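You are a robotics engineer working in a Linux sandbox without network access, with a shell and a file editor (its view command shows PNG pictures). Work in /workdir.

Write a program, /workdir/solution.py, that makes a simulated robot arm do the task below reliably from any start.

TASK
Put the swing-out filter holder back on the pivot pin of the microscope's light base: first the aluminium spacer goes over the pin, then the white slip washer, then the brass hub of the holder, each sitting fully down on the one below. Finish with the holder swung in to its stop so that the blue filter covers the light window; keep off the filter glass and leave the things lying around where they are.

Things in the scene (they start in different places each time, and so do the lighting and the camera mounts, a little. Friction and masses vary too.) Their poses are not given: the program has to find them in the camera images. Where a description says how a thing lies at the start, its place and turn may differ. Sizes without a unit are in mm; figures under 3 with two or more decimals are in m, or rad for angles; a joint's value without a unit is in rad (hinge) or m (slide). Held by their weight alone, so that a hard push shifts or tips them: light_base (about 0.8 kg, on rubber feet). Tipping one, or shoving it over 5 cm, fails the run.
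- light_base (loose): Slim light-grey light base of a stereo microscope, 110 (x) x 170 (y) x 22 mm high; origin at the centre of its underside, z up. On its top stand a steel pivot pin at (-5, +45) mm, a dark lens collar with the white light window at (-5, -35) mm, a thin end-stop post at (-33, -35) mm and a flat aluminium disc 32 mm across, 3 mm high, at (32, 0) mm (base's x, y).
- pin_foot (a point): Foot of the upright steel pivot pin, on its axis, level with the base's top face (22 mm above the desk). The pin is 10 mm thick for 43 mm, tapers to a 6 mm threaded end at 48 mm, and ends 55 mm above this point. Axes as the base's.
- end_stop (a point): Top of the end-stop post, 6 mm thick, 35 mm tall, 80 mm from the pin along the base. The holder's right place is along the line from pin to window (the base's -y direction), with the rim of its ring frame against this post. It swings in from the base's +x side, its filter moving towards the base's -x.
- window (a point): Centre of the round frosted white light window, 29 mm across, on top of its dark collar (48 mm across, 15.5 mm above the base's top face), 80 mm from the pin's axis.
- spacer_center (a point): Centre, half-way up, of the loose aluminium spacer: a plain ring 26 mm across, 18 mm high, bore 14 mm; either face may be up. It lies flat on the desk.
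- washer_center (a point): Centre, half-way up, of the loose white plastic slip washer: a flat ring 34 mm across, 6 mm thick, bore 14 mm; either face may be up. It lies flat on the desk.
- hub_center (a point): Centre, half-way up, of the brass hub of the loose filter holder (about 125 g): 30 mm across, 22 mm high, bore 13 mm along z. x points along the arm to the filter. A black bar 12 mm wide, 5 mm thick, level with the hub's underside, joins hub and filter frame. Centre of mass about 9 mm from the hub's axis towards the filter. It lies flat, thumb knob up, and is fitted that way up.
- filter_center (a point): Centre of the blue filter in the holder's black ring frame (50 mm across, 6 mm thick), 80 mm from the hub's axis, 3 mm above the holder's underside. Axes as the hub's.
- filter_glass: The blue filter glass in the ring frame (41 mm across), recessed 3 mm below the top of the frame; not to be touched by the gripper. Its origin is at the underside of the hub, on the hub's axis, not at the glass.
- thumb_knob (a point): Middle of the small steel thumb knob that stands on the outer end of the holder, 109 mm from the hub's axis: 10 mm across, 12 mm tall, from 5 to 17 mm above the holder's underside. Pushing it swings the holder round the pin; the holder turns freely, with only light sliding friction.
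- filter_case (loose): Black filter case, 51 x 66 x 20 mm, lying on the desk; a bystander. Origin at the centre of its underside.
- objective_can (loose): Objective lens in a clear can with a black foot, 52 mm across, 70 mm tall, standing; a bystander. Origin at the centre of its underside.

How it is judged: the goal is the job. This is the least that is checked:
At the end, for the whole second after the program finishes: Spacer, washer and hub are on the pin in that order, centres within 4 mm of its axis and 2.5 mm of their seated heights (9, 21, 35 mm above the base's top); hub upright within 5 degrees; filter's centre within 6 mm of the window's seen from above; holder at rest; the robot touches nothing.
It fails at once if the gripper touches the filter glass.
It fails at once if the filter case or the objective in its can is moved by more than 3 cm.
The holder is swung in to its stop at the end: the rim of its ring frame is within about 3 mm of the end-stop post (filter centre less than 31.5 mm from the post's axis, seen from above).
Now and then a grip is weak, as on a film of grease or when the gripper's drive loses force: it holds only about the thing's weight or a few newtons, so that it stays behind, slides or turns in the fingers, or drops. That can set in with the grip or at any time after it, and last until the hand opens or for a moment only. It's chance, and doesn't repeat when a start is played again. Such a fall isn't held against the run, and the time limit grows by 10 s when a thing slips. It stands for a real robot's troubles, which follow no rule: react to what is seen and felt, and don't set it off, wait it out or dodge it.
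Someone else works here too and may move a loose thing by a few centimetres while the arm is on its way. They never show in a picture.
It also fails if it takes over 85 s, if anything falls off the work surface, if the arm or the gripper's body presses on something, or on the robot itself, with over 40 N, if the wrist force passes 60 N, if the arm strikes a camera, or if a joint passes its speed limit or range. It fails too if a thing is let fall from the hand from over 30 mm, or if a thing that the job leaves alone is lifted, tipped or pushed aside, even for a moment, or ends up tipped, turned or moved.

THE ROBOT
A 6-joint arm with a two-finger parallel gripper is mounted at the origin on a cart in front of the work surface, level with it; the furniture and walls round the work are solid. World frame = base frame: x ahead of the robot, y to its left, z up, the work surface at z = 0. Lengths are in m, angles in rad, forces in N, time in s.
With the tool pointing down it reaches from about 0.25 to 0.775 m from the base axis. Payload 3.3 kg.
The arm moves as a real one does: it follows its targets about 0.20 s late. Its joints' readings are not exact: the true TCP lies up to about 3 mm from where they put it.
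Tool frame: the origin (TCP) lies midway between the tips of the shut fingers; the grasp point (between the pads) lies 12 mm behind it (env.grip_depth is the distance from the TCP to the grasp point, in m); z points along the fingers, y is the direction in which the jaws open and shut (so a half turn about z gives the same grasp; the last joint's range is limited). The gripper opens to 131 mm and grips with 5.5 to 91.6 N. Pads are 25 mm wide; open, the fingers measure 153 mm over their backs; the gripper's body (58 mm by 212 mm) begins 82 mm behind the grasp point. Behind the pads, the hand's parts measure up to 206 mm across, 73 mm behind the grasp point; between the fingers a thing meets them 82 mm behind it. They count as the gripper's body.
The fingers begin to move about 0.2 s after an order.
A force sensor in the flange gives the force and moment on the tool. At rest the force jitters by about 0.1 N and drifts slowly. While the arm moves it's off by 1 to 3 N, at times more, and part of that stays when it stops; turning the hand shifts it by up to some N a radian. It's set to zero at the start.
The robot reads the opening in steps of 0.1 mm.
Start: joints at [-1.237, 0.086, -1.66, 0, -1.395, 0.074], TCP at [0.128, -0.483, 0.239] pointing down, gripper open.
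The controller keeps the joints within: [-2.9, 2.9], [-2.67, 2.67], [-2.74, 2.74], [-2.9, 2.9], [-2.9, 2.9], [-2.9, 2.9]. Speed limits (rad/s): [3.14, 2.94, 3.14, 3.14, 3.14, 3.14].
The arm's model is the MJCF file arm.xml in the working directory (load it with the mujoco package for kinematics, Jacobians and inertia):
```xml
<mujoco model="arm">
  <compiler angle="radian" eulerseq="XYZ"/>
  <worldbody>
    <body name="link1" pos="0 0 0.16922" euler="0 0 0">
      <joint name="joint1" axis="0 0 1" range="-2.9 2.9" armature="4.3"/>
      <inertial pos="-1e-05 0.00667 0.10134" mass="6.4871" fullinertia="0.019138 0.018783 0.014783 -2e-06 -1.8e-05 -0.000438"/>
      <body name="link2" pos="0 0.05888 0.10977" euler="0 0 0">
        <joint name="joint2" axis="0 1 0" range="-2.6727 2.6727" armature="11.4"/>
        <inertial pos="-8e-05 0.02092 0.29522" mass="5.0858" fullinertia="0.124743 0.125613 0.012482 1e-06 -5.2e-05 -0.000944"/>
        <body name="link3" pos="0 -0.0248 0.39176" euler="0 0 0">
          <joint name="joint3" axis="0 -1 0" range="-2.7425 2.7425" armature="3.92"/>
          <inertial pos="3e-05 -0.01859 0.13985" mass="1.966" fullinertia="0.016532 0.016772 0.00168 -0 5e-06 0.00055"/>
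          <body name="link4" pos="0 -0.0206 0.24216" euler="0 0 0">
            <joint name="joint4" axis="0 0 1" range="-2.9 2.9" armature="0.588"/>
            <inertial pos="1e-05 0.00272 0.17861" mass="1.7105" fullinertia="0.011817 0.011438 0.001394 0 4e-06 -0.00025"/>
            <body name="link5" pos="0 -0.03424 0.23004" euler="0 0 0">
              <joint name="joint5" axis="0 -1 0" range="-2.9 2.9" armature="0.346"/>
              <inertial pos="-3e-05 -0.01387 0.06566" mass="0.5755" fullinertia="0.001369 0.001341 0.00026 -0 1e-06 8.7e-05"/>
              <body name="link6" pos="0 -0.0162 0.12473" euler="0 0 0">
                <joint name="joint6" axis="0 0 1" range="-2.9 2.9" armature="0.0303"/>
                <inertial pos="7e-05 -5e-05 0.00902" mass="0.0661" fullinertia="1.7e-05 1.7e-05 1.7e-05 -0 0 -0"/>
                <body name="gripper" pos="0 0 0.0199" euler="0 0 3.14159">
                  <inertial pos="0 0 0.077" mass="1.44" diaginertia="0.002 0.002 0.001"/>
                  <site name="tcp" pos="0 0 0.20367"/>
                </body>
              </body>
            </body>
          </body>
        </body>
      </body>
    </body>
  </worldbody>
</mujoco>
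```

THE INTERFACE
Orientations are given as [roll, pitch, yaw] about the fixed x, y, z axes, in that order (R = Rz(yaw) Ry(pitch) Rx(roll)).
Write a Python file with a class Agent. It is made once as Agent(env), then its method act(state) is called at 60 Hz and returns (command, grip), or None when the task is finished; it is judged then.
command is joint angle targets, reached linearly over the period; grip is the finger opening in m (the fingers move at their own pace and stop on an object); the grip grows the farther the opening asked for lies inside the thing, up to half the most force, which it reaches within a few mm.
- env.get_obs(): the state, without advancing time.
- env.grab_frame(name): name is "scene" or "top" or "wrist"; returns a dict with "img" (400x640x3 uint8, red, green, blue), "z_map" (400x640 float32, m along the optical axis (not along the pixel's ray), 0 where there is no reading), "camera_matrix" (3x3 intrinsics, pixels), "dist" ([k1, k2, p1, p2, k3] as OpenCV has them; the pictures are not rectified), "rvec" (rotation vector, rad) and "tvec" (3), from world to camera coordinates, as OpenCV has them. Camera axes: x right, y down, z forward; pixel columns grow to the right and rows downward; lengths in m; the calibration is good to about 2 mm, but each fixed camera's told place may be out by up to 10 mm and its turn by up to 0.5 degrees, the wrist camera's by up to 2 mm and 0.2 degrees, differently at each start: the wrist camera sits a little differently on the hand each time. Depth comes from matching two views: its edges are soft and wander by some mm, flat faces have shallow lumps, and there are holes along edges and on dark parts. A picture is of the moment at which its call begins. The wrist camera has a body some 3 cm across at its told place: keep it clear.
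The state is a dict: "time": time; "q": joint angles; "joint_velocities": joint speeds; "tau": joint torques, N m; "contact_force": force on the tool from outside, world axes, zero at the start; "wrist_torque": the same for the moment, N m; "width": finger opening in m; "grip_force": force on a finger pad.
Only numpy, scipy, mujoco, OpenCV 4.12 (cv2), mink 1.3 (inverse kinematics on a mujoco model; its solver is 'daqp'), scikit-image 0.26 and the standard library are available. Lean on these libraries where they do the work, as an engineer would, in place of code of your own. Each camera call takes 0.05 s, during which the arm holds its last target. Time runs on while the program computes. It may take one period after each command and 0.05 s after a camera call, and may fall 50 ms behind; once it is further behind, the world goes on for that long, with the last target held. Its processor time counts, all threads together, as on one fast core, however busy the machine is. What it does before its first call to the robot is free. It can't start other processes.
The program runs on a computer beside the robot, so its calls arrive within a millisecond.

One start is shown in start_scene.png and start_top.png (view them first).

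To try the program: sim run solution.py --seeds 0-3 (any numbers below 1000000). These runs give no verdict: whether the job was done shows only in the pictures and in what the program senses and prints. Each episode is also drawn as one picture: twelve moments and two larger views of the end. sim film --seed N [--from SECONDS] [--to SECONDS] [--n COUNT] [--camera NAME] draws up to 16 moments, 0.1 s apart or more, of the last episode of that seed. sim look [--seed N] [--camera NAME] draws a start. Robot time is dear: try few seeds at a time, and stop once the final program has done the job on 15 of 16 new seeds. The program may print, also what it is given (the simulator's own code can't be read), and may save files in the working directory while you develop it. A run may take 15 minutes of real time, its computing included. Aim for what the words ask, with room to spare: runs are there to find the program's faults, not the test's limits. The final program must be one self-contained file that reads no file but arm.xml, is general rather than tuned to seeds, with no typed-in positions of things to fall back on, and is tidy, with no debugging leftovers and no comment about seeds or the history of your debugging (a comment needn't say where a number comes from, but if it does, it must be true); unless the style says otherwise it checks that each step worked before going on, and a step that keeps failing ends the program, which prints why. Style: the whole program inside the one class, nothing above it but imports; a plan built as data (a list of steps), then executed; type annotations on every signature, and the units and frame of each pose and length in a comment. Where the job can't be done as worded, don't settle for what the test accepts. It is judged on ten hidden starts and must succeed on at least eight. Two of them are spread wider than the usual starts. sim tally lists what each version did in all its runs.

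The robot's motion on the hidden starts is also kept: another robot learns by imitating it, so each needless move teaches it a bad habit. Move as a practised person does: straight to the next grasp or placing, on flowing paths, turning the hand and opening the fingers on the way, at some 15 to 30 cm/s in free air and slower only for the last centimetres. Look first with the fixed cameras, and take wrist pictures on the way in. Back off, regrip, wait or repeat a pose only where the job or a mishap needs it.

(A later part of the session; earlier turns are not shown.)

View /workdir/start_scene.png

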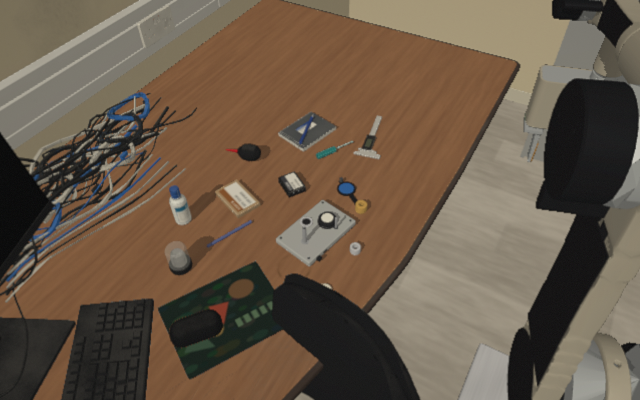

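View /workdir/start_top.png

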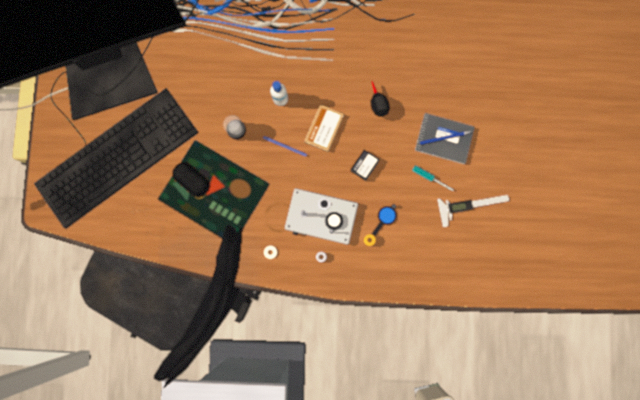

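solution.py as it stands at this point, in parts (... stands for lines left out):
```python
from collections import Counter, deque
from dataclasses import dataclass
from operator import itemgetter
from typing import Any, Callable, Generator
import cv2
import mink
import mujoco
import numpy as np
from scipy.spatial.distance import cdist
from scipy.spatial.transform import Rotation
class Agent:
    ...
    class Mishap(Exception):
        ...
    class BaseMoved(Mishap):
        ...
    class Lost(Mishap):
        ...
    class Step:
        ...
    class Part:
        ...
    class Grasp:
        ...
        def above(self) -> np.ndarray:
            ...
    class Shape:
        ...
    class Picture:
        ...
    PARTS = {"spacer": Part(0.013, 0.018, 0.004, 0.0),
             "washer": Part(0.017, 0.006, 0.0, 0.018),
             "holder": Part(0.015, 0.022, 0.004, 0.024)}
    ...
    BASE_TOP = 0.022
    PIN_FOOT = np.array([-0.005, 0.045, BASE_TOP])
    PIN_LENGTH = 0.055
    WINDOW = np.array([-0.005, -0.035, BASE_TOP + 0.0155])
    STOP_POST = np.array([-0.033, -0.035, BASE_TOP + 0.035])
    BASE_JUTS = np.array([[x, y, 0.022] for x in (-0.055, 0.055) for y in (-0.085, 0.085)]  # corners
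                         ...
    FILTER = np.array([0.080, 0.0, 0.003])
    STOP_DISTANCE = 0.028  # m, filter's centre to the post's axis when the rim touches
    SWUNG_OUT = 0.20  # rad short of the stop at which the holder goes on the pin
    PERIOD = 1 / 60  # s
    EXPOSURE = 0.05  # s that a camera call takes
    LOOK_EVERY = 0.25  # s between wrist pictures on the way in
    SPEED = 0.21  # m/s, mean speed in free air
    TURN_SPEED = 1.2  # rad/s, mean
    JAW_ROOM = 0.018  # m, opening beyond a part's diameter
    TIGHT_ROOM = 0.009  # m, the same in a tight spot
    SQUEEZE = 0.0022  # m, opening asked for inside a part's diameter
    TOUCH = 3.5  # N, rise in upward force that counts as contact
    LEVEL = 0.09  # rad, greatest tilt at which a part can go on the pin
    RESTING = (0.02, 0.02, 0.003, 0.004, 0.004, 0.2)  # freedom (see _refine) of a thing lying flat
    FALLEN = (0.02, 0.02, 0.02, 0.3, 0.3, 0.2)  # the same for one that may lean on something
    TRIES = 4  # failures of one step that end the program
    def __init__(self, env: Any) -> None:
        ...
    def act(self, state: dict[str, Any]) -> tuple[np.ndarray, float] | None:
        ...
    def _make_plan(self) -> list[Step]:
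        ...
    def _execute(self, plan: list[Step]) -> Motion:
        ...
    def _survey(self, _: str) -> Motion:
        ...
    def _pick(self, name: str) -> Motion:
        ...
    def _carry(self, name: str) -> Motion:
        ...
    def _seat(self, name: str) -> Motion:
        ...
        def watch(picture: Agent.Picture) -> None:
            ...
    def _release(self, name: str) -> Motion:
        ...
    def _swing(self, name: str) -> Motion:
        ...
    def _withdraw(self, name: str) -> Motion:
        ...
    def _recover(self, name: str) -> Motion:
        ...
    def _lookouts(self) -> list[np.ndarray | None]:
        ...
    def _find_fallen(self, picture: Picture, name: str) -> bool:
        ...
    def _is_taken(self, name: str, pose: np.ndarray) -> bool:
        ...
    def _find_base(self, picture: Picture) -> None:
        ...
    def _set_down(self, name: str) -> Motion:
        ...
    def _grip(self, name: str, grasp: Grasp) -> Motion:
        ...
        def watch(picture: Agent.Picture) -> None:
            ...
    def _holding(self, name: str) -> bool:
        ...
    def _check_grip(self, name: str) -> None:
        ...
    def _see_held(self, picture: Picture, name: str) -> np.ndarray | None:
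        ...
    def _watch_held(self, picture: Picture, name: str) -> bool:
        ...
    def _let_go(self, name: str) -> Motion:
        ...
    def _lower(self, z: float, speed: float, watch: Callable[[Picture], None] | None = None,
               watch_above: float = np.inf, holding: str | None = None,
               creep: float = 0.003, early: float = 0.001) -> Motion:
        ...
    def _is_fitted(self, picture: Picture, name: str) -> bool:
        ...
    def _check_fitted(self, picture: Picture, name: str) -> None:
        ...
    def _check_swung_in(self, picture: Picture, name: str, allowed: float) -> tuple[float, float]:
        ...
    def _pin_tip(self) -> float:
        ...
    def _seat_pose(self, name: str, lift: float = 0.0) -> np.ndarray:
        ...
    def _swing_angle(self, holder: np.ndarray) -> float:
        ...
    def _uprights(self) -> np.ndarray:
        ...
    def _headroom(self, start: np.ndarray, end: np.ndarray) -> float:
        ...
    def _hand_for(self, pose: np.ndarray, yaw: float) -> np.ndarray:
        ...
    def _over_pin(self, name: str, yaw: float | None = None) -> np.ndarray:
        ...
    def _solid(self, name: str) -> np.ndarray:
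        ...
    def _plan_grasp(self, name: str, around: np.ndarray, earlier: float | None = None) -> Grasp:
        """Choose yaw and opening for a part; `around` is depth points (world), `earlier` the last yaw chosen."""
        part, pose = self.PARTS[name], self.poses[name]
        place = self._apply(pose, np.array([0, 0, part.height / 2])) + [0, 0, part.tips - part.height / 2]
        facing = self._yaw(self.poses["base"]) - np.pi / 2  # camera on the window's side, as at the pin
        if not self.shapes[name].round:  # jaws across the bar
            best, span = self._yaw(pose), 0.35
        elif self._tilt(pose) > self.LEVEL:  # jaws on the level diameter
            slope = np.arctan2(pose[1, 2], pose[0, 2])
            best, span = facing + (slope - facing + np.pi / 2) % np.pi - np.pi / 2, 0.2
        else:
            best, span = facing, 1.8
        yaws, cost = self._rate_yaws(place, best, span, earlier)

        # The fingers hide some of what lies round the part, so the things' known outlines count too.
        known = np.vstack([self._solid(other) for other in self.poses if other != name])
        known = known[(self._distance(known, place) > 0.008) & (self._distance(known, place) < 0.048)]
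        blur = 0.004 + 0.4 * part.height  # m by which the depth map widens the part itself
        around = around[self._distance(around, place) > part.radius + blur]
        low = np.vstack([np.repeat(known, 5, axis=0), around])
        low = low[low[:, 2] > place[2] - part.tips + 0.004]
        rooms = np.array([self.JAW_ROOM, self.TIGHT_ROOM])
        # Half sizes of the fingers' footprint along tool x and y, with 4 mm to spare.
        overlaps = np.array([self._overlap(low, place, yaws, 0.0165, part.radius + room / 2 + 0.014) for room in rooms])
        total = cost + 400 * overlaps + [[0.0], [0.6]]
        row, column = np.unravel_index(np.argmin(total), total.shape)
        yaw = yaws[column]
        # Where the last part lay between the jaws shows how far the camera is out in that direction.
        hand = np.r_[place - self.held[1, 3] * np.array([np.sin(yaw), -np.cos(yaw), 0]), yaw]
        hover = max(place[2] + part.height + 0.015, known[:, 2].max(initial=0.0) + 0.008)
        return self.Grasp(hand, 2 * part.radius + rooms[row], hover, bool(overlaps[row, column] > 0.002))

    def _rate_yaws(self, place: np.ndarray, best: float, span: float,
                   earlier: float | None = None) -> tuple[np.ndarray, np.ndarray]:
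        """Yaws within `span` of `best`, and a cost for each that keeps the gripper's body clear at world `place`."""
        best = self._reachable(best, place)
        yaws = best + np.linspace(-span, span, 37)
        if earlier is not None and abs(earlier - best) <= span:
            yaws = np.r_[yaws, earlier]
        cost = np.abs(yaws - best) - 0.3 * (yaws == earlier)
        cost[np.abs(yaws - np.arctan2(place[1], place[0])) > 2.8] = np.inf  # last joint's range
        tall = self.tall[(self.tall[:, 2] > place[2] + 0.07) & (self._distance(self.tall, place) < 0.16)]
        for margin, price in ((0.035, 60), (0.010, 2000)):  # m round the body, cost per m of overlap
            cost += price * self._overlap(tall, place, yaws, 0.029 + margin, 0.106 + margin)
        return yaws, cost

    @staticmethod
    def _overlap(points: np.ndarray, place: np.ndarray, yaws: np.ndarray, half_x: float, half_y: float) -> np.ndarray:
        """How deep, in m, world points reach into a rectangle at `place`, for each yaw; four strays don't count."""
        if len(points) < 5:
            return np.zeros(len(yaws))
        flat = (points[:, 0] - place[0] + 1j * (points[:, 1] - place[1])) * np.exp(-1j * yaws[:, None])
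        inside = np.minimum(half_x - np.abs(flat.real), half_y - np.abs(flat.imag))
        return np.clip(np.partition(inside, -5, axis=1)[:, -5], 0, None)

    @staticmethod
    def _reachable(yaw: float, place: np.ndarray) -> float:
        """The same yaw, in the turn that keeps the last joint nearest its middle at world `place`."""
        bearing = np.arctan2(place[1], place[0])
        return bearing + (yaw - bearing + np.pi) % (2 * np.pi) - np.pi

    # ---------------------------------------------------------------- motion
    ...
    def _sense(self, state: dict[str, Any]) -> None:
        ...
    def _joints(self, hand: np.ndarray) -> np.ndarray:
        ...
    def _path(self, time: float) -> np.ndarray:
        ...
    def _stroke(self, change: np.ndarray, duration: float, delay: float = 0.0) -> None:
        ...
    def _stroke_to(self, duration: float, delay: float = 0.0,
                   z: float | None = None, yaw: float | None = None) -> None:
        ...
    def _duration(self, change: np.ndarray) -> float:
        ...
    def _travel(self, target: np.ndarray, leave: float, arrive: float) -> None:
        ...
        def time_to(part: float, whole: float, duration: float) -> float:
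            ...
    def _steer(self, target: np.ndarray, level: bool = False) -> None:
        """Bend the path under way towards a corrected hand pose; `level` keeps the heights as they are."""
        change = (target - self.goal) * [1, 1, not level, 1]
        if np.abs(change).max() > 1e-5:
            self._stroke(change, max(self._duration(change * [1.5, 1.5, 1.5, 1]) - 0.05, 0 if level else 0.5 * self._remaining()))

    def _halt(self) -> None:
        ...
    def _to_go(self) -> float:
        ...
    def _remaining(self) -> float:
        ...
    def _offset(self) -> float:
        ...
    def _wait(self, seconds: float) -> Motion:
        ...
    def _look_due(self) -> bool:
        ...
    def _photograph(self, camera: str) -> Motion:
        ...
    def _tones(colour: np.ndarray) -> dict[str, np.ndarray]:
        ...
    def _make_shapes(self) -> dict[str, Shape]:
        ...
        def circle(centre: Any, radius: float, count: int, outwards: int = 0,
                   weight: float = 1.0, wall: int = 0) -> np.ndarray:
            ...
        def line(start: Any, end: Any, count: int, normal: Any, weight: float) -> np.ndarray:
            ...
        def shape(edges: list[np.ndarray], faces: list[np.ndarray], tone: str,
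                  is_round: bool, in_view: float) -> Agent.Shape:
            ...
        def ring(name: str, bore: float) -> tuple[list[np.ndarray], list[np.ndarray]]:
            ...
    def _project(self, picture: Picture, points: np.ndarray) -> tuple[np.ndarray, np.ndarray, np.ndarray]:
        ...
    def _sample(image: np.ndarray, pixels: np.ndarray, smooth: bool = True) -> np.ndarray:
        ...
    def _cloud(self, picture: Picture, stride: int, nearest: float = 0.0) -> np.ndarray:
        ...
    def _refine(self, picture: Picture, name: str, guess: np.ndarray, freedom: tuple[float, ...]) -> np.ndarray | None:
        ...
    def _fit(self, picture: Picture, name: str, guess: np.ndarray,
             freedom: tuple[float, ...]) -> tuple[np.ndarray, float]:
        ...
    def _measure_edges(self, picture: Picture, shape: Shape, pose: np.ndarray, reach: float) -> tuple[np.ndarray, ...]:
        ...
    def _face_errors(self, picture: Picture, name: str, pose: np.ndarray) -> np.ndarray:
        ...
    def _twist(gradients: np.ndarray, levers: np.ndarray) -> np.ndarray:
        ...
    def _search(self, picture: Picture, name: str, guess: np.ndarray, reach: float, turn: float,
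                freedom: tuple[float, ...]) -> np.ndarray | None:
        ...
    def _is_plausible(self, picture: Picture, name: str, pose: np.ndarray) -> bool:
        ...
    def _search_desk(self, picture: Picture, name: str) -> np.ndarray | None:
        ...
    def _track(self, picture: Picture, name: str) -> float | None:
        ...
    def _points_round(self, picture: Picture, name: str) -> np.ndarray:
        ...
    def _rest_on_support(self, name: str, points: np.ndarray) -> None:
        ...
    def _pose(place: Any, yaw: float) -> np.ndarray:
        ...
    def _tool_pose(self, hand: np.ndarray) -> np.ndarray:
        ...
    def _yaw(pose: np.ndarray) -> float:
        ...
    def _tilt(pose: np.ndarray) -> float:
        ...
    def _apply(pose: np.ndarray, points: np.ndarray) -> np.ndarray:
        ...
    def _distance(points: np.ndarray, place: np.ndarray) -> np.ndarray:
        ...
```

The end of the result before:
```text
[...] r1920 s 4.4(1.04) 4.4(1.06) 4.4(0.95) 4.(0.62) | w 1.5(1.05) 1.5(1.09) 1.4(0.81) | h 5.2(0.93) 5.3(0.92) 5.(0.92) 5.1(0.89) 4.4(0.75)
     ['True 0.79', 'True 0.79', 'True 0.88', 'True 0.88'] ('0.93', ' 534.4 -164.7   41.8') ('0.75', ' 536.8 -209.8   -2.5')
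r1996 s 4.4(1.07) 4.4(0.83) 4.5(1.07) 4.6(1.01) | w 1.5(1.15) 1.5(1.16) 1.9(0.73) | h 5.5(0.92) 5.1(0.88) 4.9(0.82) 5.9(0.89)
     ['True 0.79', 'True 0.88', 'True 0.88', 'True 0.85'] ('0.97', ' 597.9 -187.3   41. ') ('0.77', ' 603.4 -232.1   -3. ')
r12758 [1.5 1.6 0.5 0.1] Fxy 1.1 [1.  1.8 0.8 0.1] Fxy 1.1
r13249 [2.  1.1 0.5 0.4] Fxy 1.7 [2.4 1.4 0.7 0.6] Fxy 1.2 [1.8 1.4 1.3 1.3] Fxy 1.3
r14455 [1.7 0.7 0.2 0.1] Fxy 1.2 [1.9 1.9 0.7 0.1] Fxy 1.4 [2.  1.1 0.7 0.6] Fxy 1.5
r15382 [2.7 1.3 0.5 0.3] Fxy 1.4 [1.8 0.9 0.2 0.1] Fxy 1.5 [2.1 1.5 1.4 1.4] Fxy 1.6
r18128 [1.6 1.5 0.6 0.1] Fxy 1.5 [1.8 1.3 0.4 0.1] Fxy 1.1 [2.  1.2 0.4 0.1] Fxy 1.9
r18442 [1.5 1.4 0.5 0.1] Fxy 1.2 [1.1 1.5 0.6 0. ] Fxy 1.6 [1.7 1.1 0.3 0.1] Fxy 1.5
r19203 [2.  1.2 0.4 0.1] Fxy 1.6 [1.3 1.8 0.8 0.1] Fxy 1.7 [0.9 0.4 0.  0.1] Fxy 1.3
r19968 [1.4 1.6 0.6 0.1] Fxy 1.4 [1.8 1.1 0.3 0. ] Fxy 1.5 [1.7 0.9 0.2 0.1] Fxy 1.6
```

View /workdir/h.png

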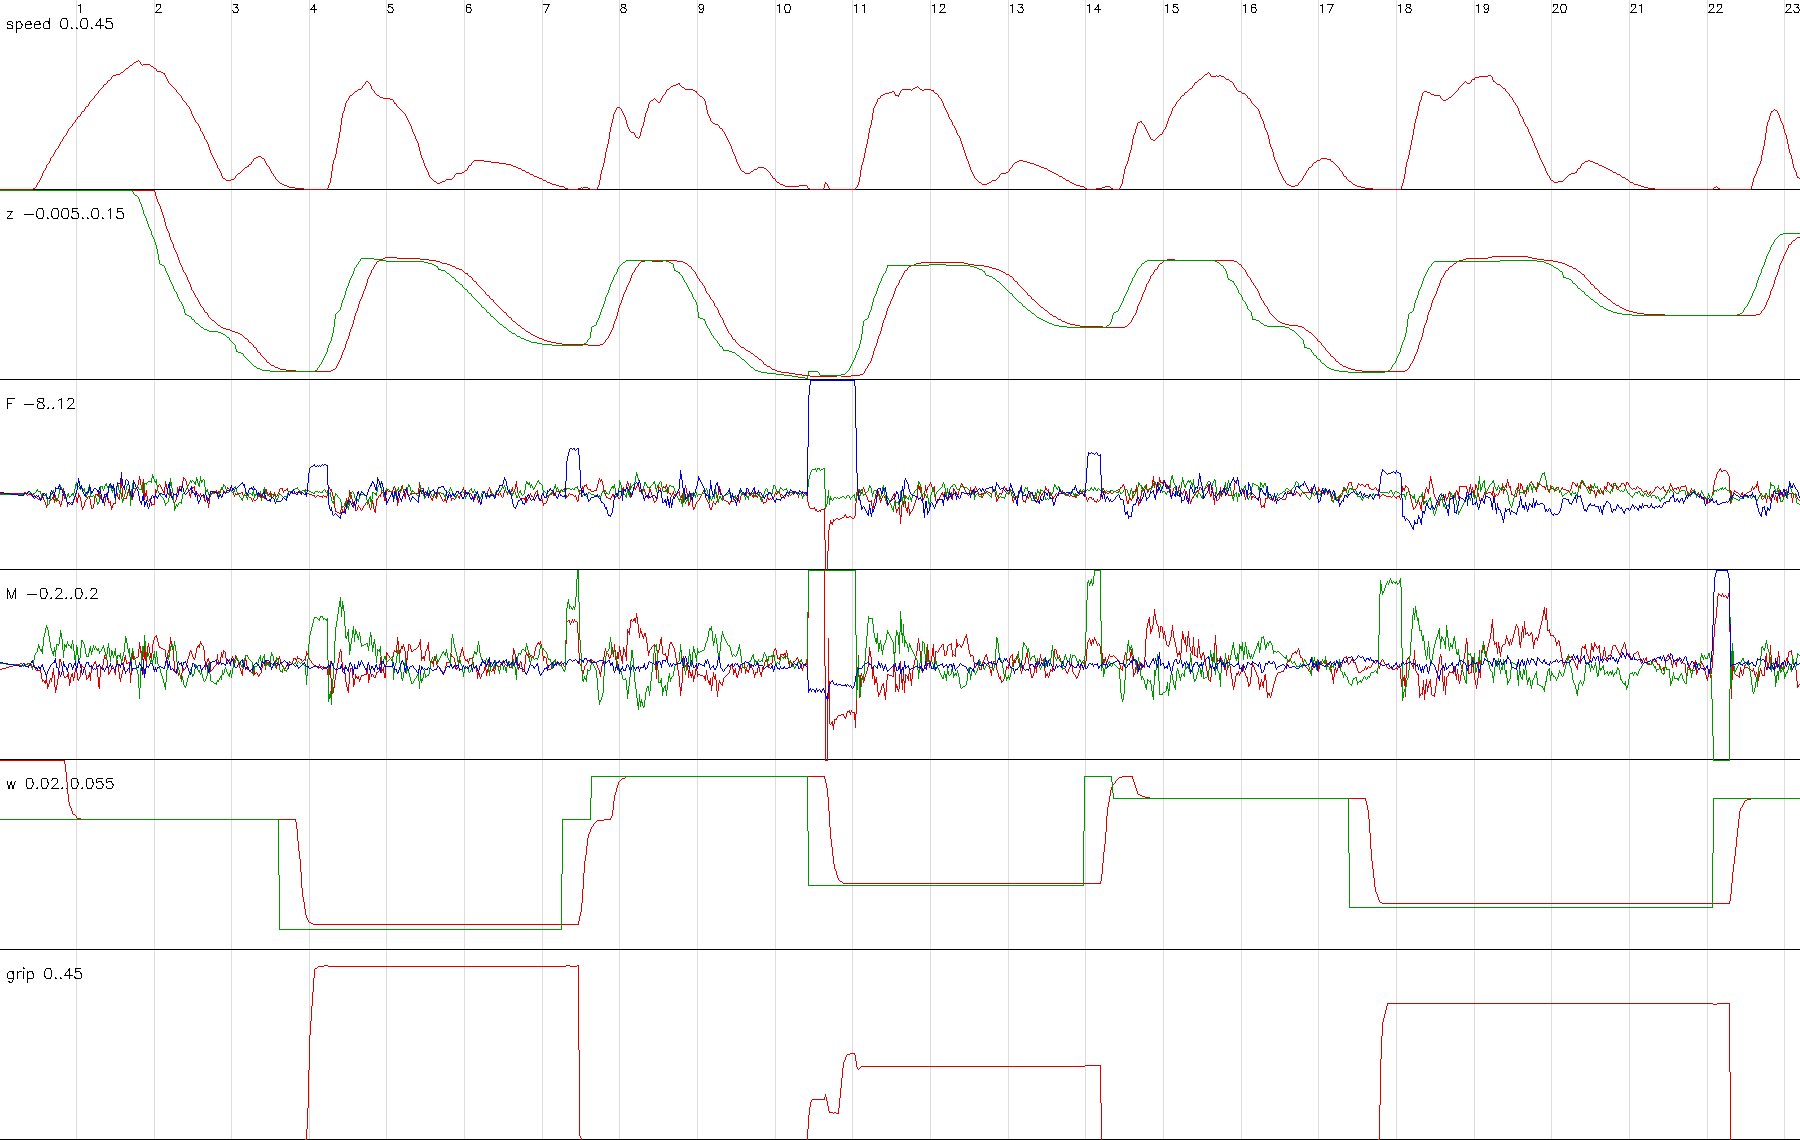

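```bash
cd /workdir; python3 - <<'E'
s=open('solution.py').read()
def rep(a,b):
    global s
    assert s.count(a)==1,(s.count(a),a); s=s.replace(a,b)
def between(a,b,new):
    global s
    i=s.index(a); j=s.index(b,i); s=s[:i]+new+s[j:]
rep('''            self._stroke(change, max(self._duration(change * [1.5, 1.5, 1.5, 1]) - 0.05, 0 if level else 0.5 * self._remaining()))''','''            duration = self._duration(change * [1.5, 1.5, 1.5, 1]) - 0.05
            self._stroke(change, duration if level else max(duration, 0.5 * self._remaining()))''')
between("        tall = self.tall[(self.tall[:, 2] > place[2] + 0.07)","    @staticmethod\n    def _overlap",'''        cost += 60 * self._body_overlap(place, yaws, 0.035) + 2000 * self._body_overlap(place, yaws, 0.010)
        return yaws, cost

    def _body_overlap(self, place: np.ndarray, yaws: np.ndarray, margin: float) -> np.ndarray:
        """How far, in m, tall things come within `margin` m of the gripper's body, with the TCP at `place`."""
        tall = self.tall[(self.tall[:, 2] > place[2] + 0.07) & (self._distance(self.tall, place) < 0.16)]
        return self._overlap(tall, place, yaws, 0.029 + margin, 0.106 + margin)

''')
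rep('''        yaws, cost = self._rate_yaws(place, best, span, earlier)
''','''        yaws, cost = self._rate_yaws(place, best, span, earlier)
        if not self.shapes[name].round:  # this grasp also settles the hand's yaw at the stop
            cost += 300 * self._body_overlap(self._seat_pose(name)[:3, 3], facing + yaws - best, 0.012)
''')
open('solution.py','w').write(s)
E
awk 'length>120{print FNR": "$0}' solution.py; rm -f data/r*.pkl; sim run solution.py --seeds 100-107
```

```text
seed 100: ran (24.44 s, 0.26 s of it while the program computed)
  peaks (forces smoothed over 0.04 s; joint_speed as a share of its limit): {'wrist_N': 21.42, 'joint_speed': 0.57}
  printed:
    Rim 1.4 mm from the stop, filter 1.6 mm from the window's centre.
    23.1 s: done.
seed 101: ran (26.51 s, 0.14 s of it while the program computed)
  peaks (forces smoothed over 0.04 s; joint_speed as a share of its limit): {'wrist_N': 22.45, 'joint_speed': 0.47}
  printed:
    3.9 s: carry spacer: the grip is giving way
    22.6 s: swing holder: its rim is 11.1 mm from the stop
    Rim 0.8 mm from the stop, filter 0.8 mm from the window's centre.
    25.2 s: done.
seed 102: ran (23.89 s, 0.23 s of it while the program computed)
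  peaks (forces smoothed over 0.04 s; joint_speed as a share of its limit): {'wrist_N': 20.02, 'joint_speed': 0.47}; upsets: ['spacer was moved 26 mm at 1.8 s']
  printed:
    Rim 2.5 mm from the stop, filter 2.9 mm from the window's centre.
    22.5 s: done.
seed 103: ran (24.76 s, 0.24 s of it while the program computed)
  peaks (forces smoothed over 0.04 s; joint_speed as a share of its limit): {'wrist_N': 20.34, 'joint_speed': 0.22}; upsets: ['spacer was moved 18 mm at 1.8 s']
  printed:
    Rim 1.1 mm from the stop, filter 1.2 mm from the window's centre.
    23.4 s: done.
seed 104: ran (24.97 s, 0.09 s of it while the program computed)
  peaks (forces smoothed over 0.04 s; joint_speed as a share of its limit): {'wrist_N': 20.56, 'joint_speed': 0.6}
  printed:
    16.8 s: carry holder: the fingers are empty
    Rim 1.2 mm from the stop, filter 1.2 mm from the window's centre.
    23.6 s: done.
seed 105: ran (22.89 s, 0.09 s of it while the program computed)
  peaks (forces smoothed over 0.04 s; joint_speed as a share of its limit): {'wrist_N': 21.78, 'joint_speed': 0.57}; upsets: ['spacer was moved 29 mm at 1.7 s']
  printed:
    Rim 1.1 mm from the stop, filter 1.1 mm from the window's centre.
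    21.5 s: done.
seed 106: ran (24.02 s, 0.07 s of it while the program computed)
  peaks (forces smoothed over 0.04 s; joint_speed as a share of its limit): {'wrist_N': 20.94, 'joint_speed': 0.42}
  printed:
    Rim 1.0 mm from the stop, filter 1.0 mm from the window's centre.
    22.7 s: done.
seed 107: ran (23.19 s, 0.14 s of it while the program computed)
  peaks (forces smoothed over 0.04 s; joint_speed as a share of its limit): {'wrist_N': 20.76, 'joint_speed': 0.49}
  printed:
    Rim 1.0 mm from the stop, filter 1.0 mm from the window's centre.
    21.8 s: done.
seed 100 drawn, picture: /workdir/pics/film_49_100.png
seed 101 drawn, picture: /workdir/pics/film_49_101.png
seed 102 drawn, picture: /workdir/pics/film_49_102.png
seed 103 drawn, picture: /workdir/pics/film_49_103.png
seed 104 drawn, picture: /workdir/pics/film_49_104.png
seed 105 drawn, picture: /workdir/pics/film_49_105.png
seed 106 drawn, picture: /workdir/pics/film_49_106.png
seed 107 drawn, picture: /workdir/pics/film_49_107.png
8 run
```

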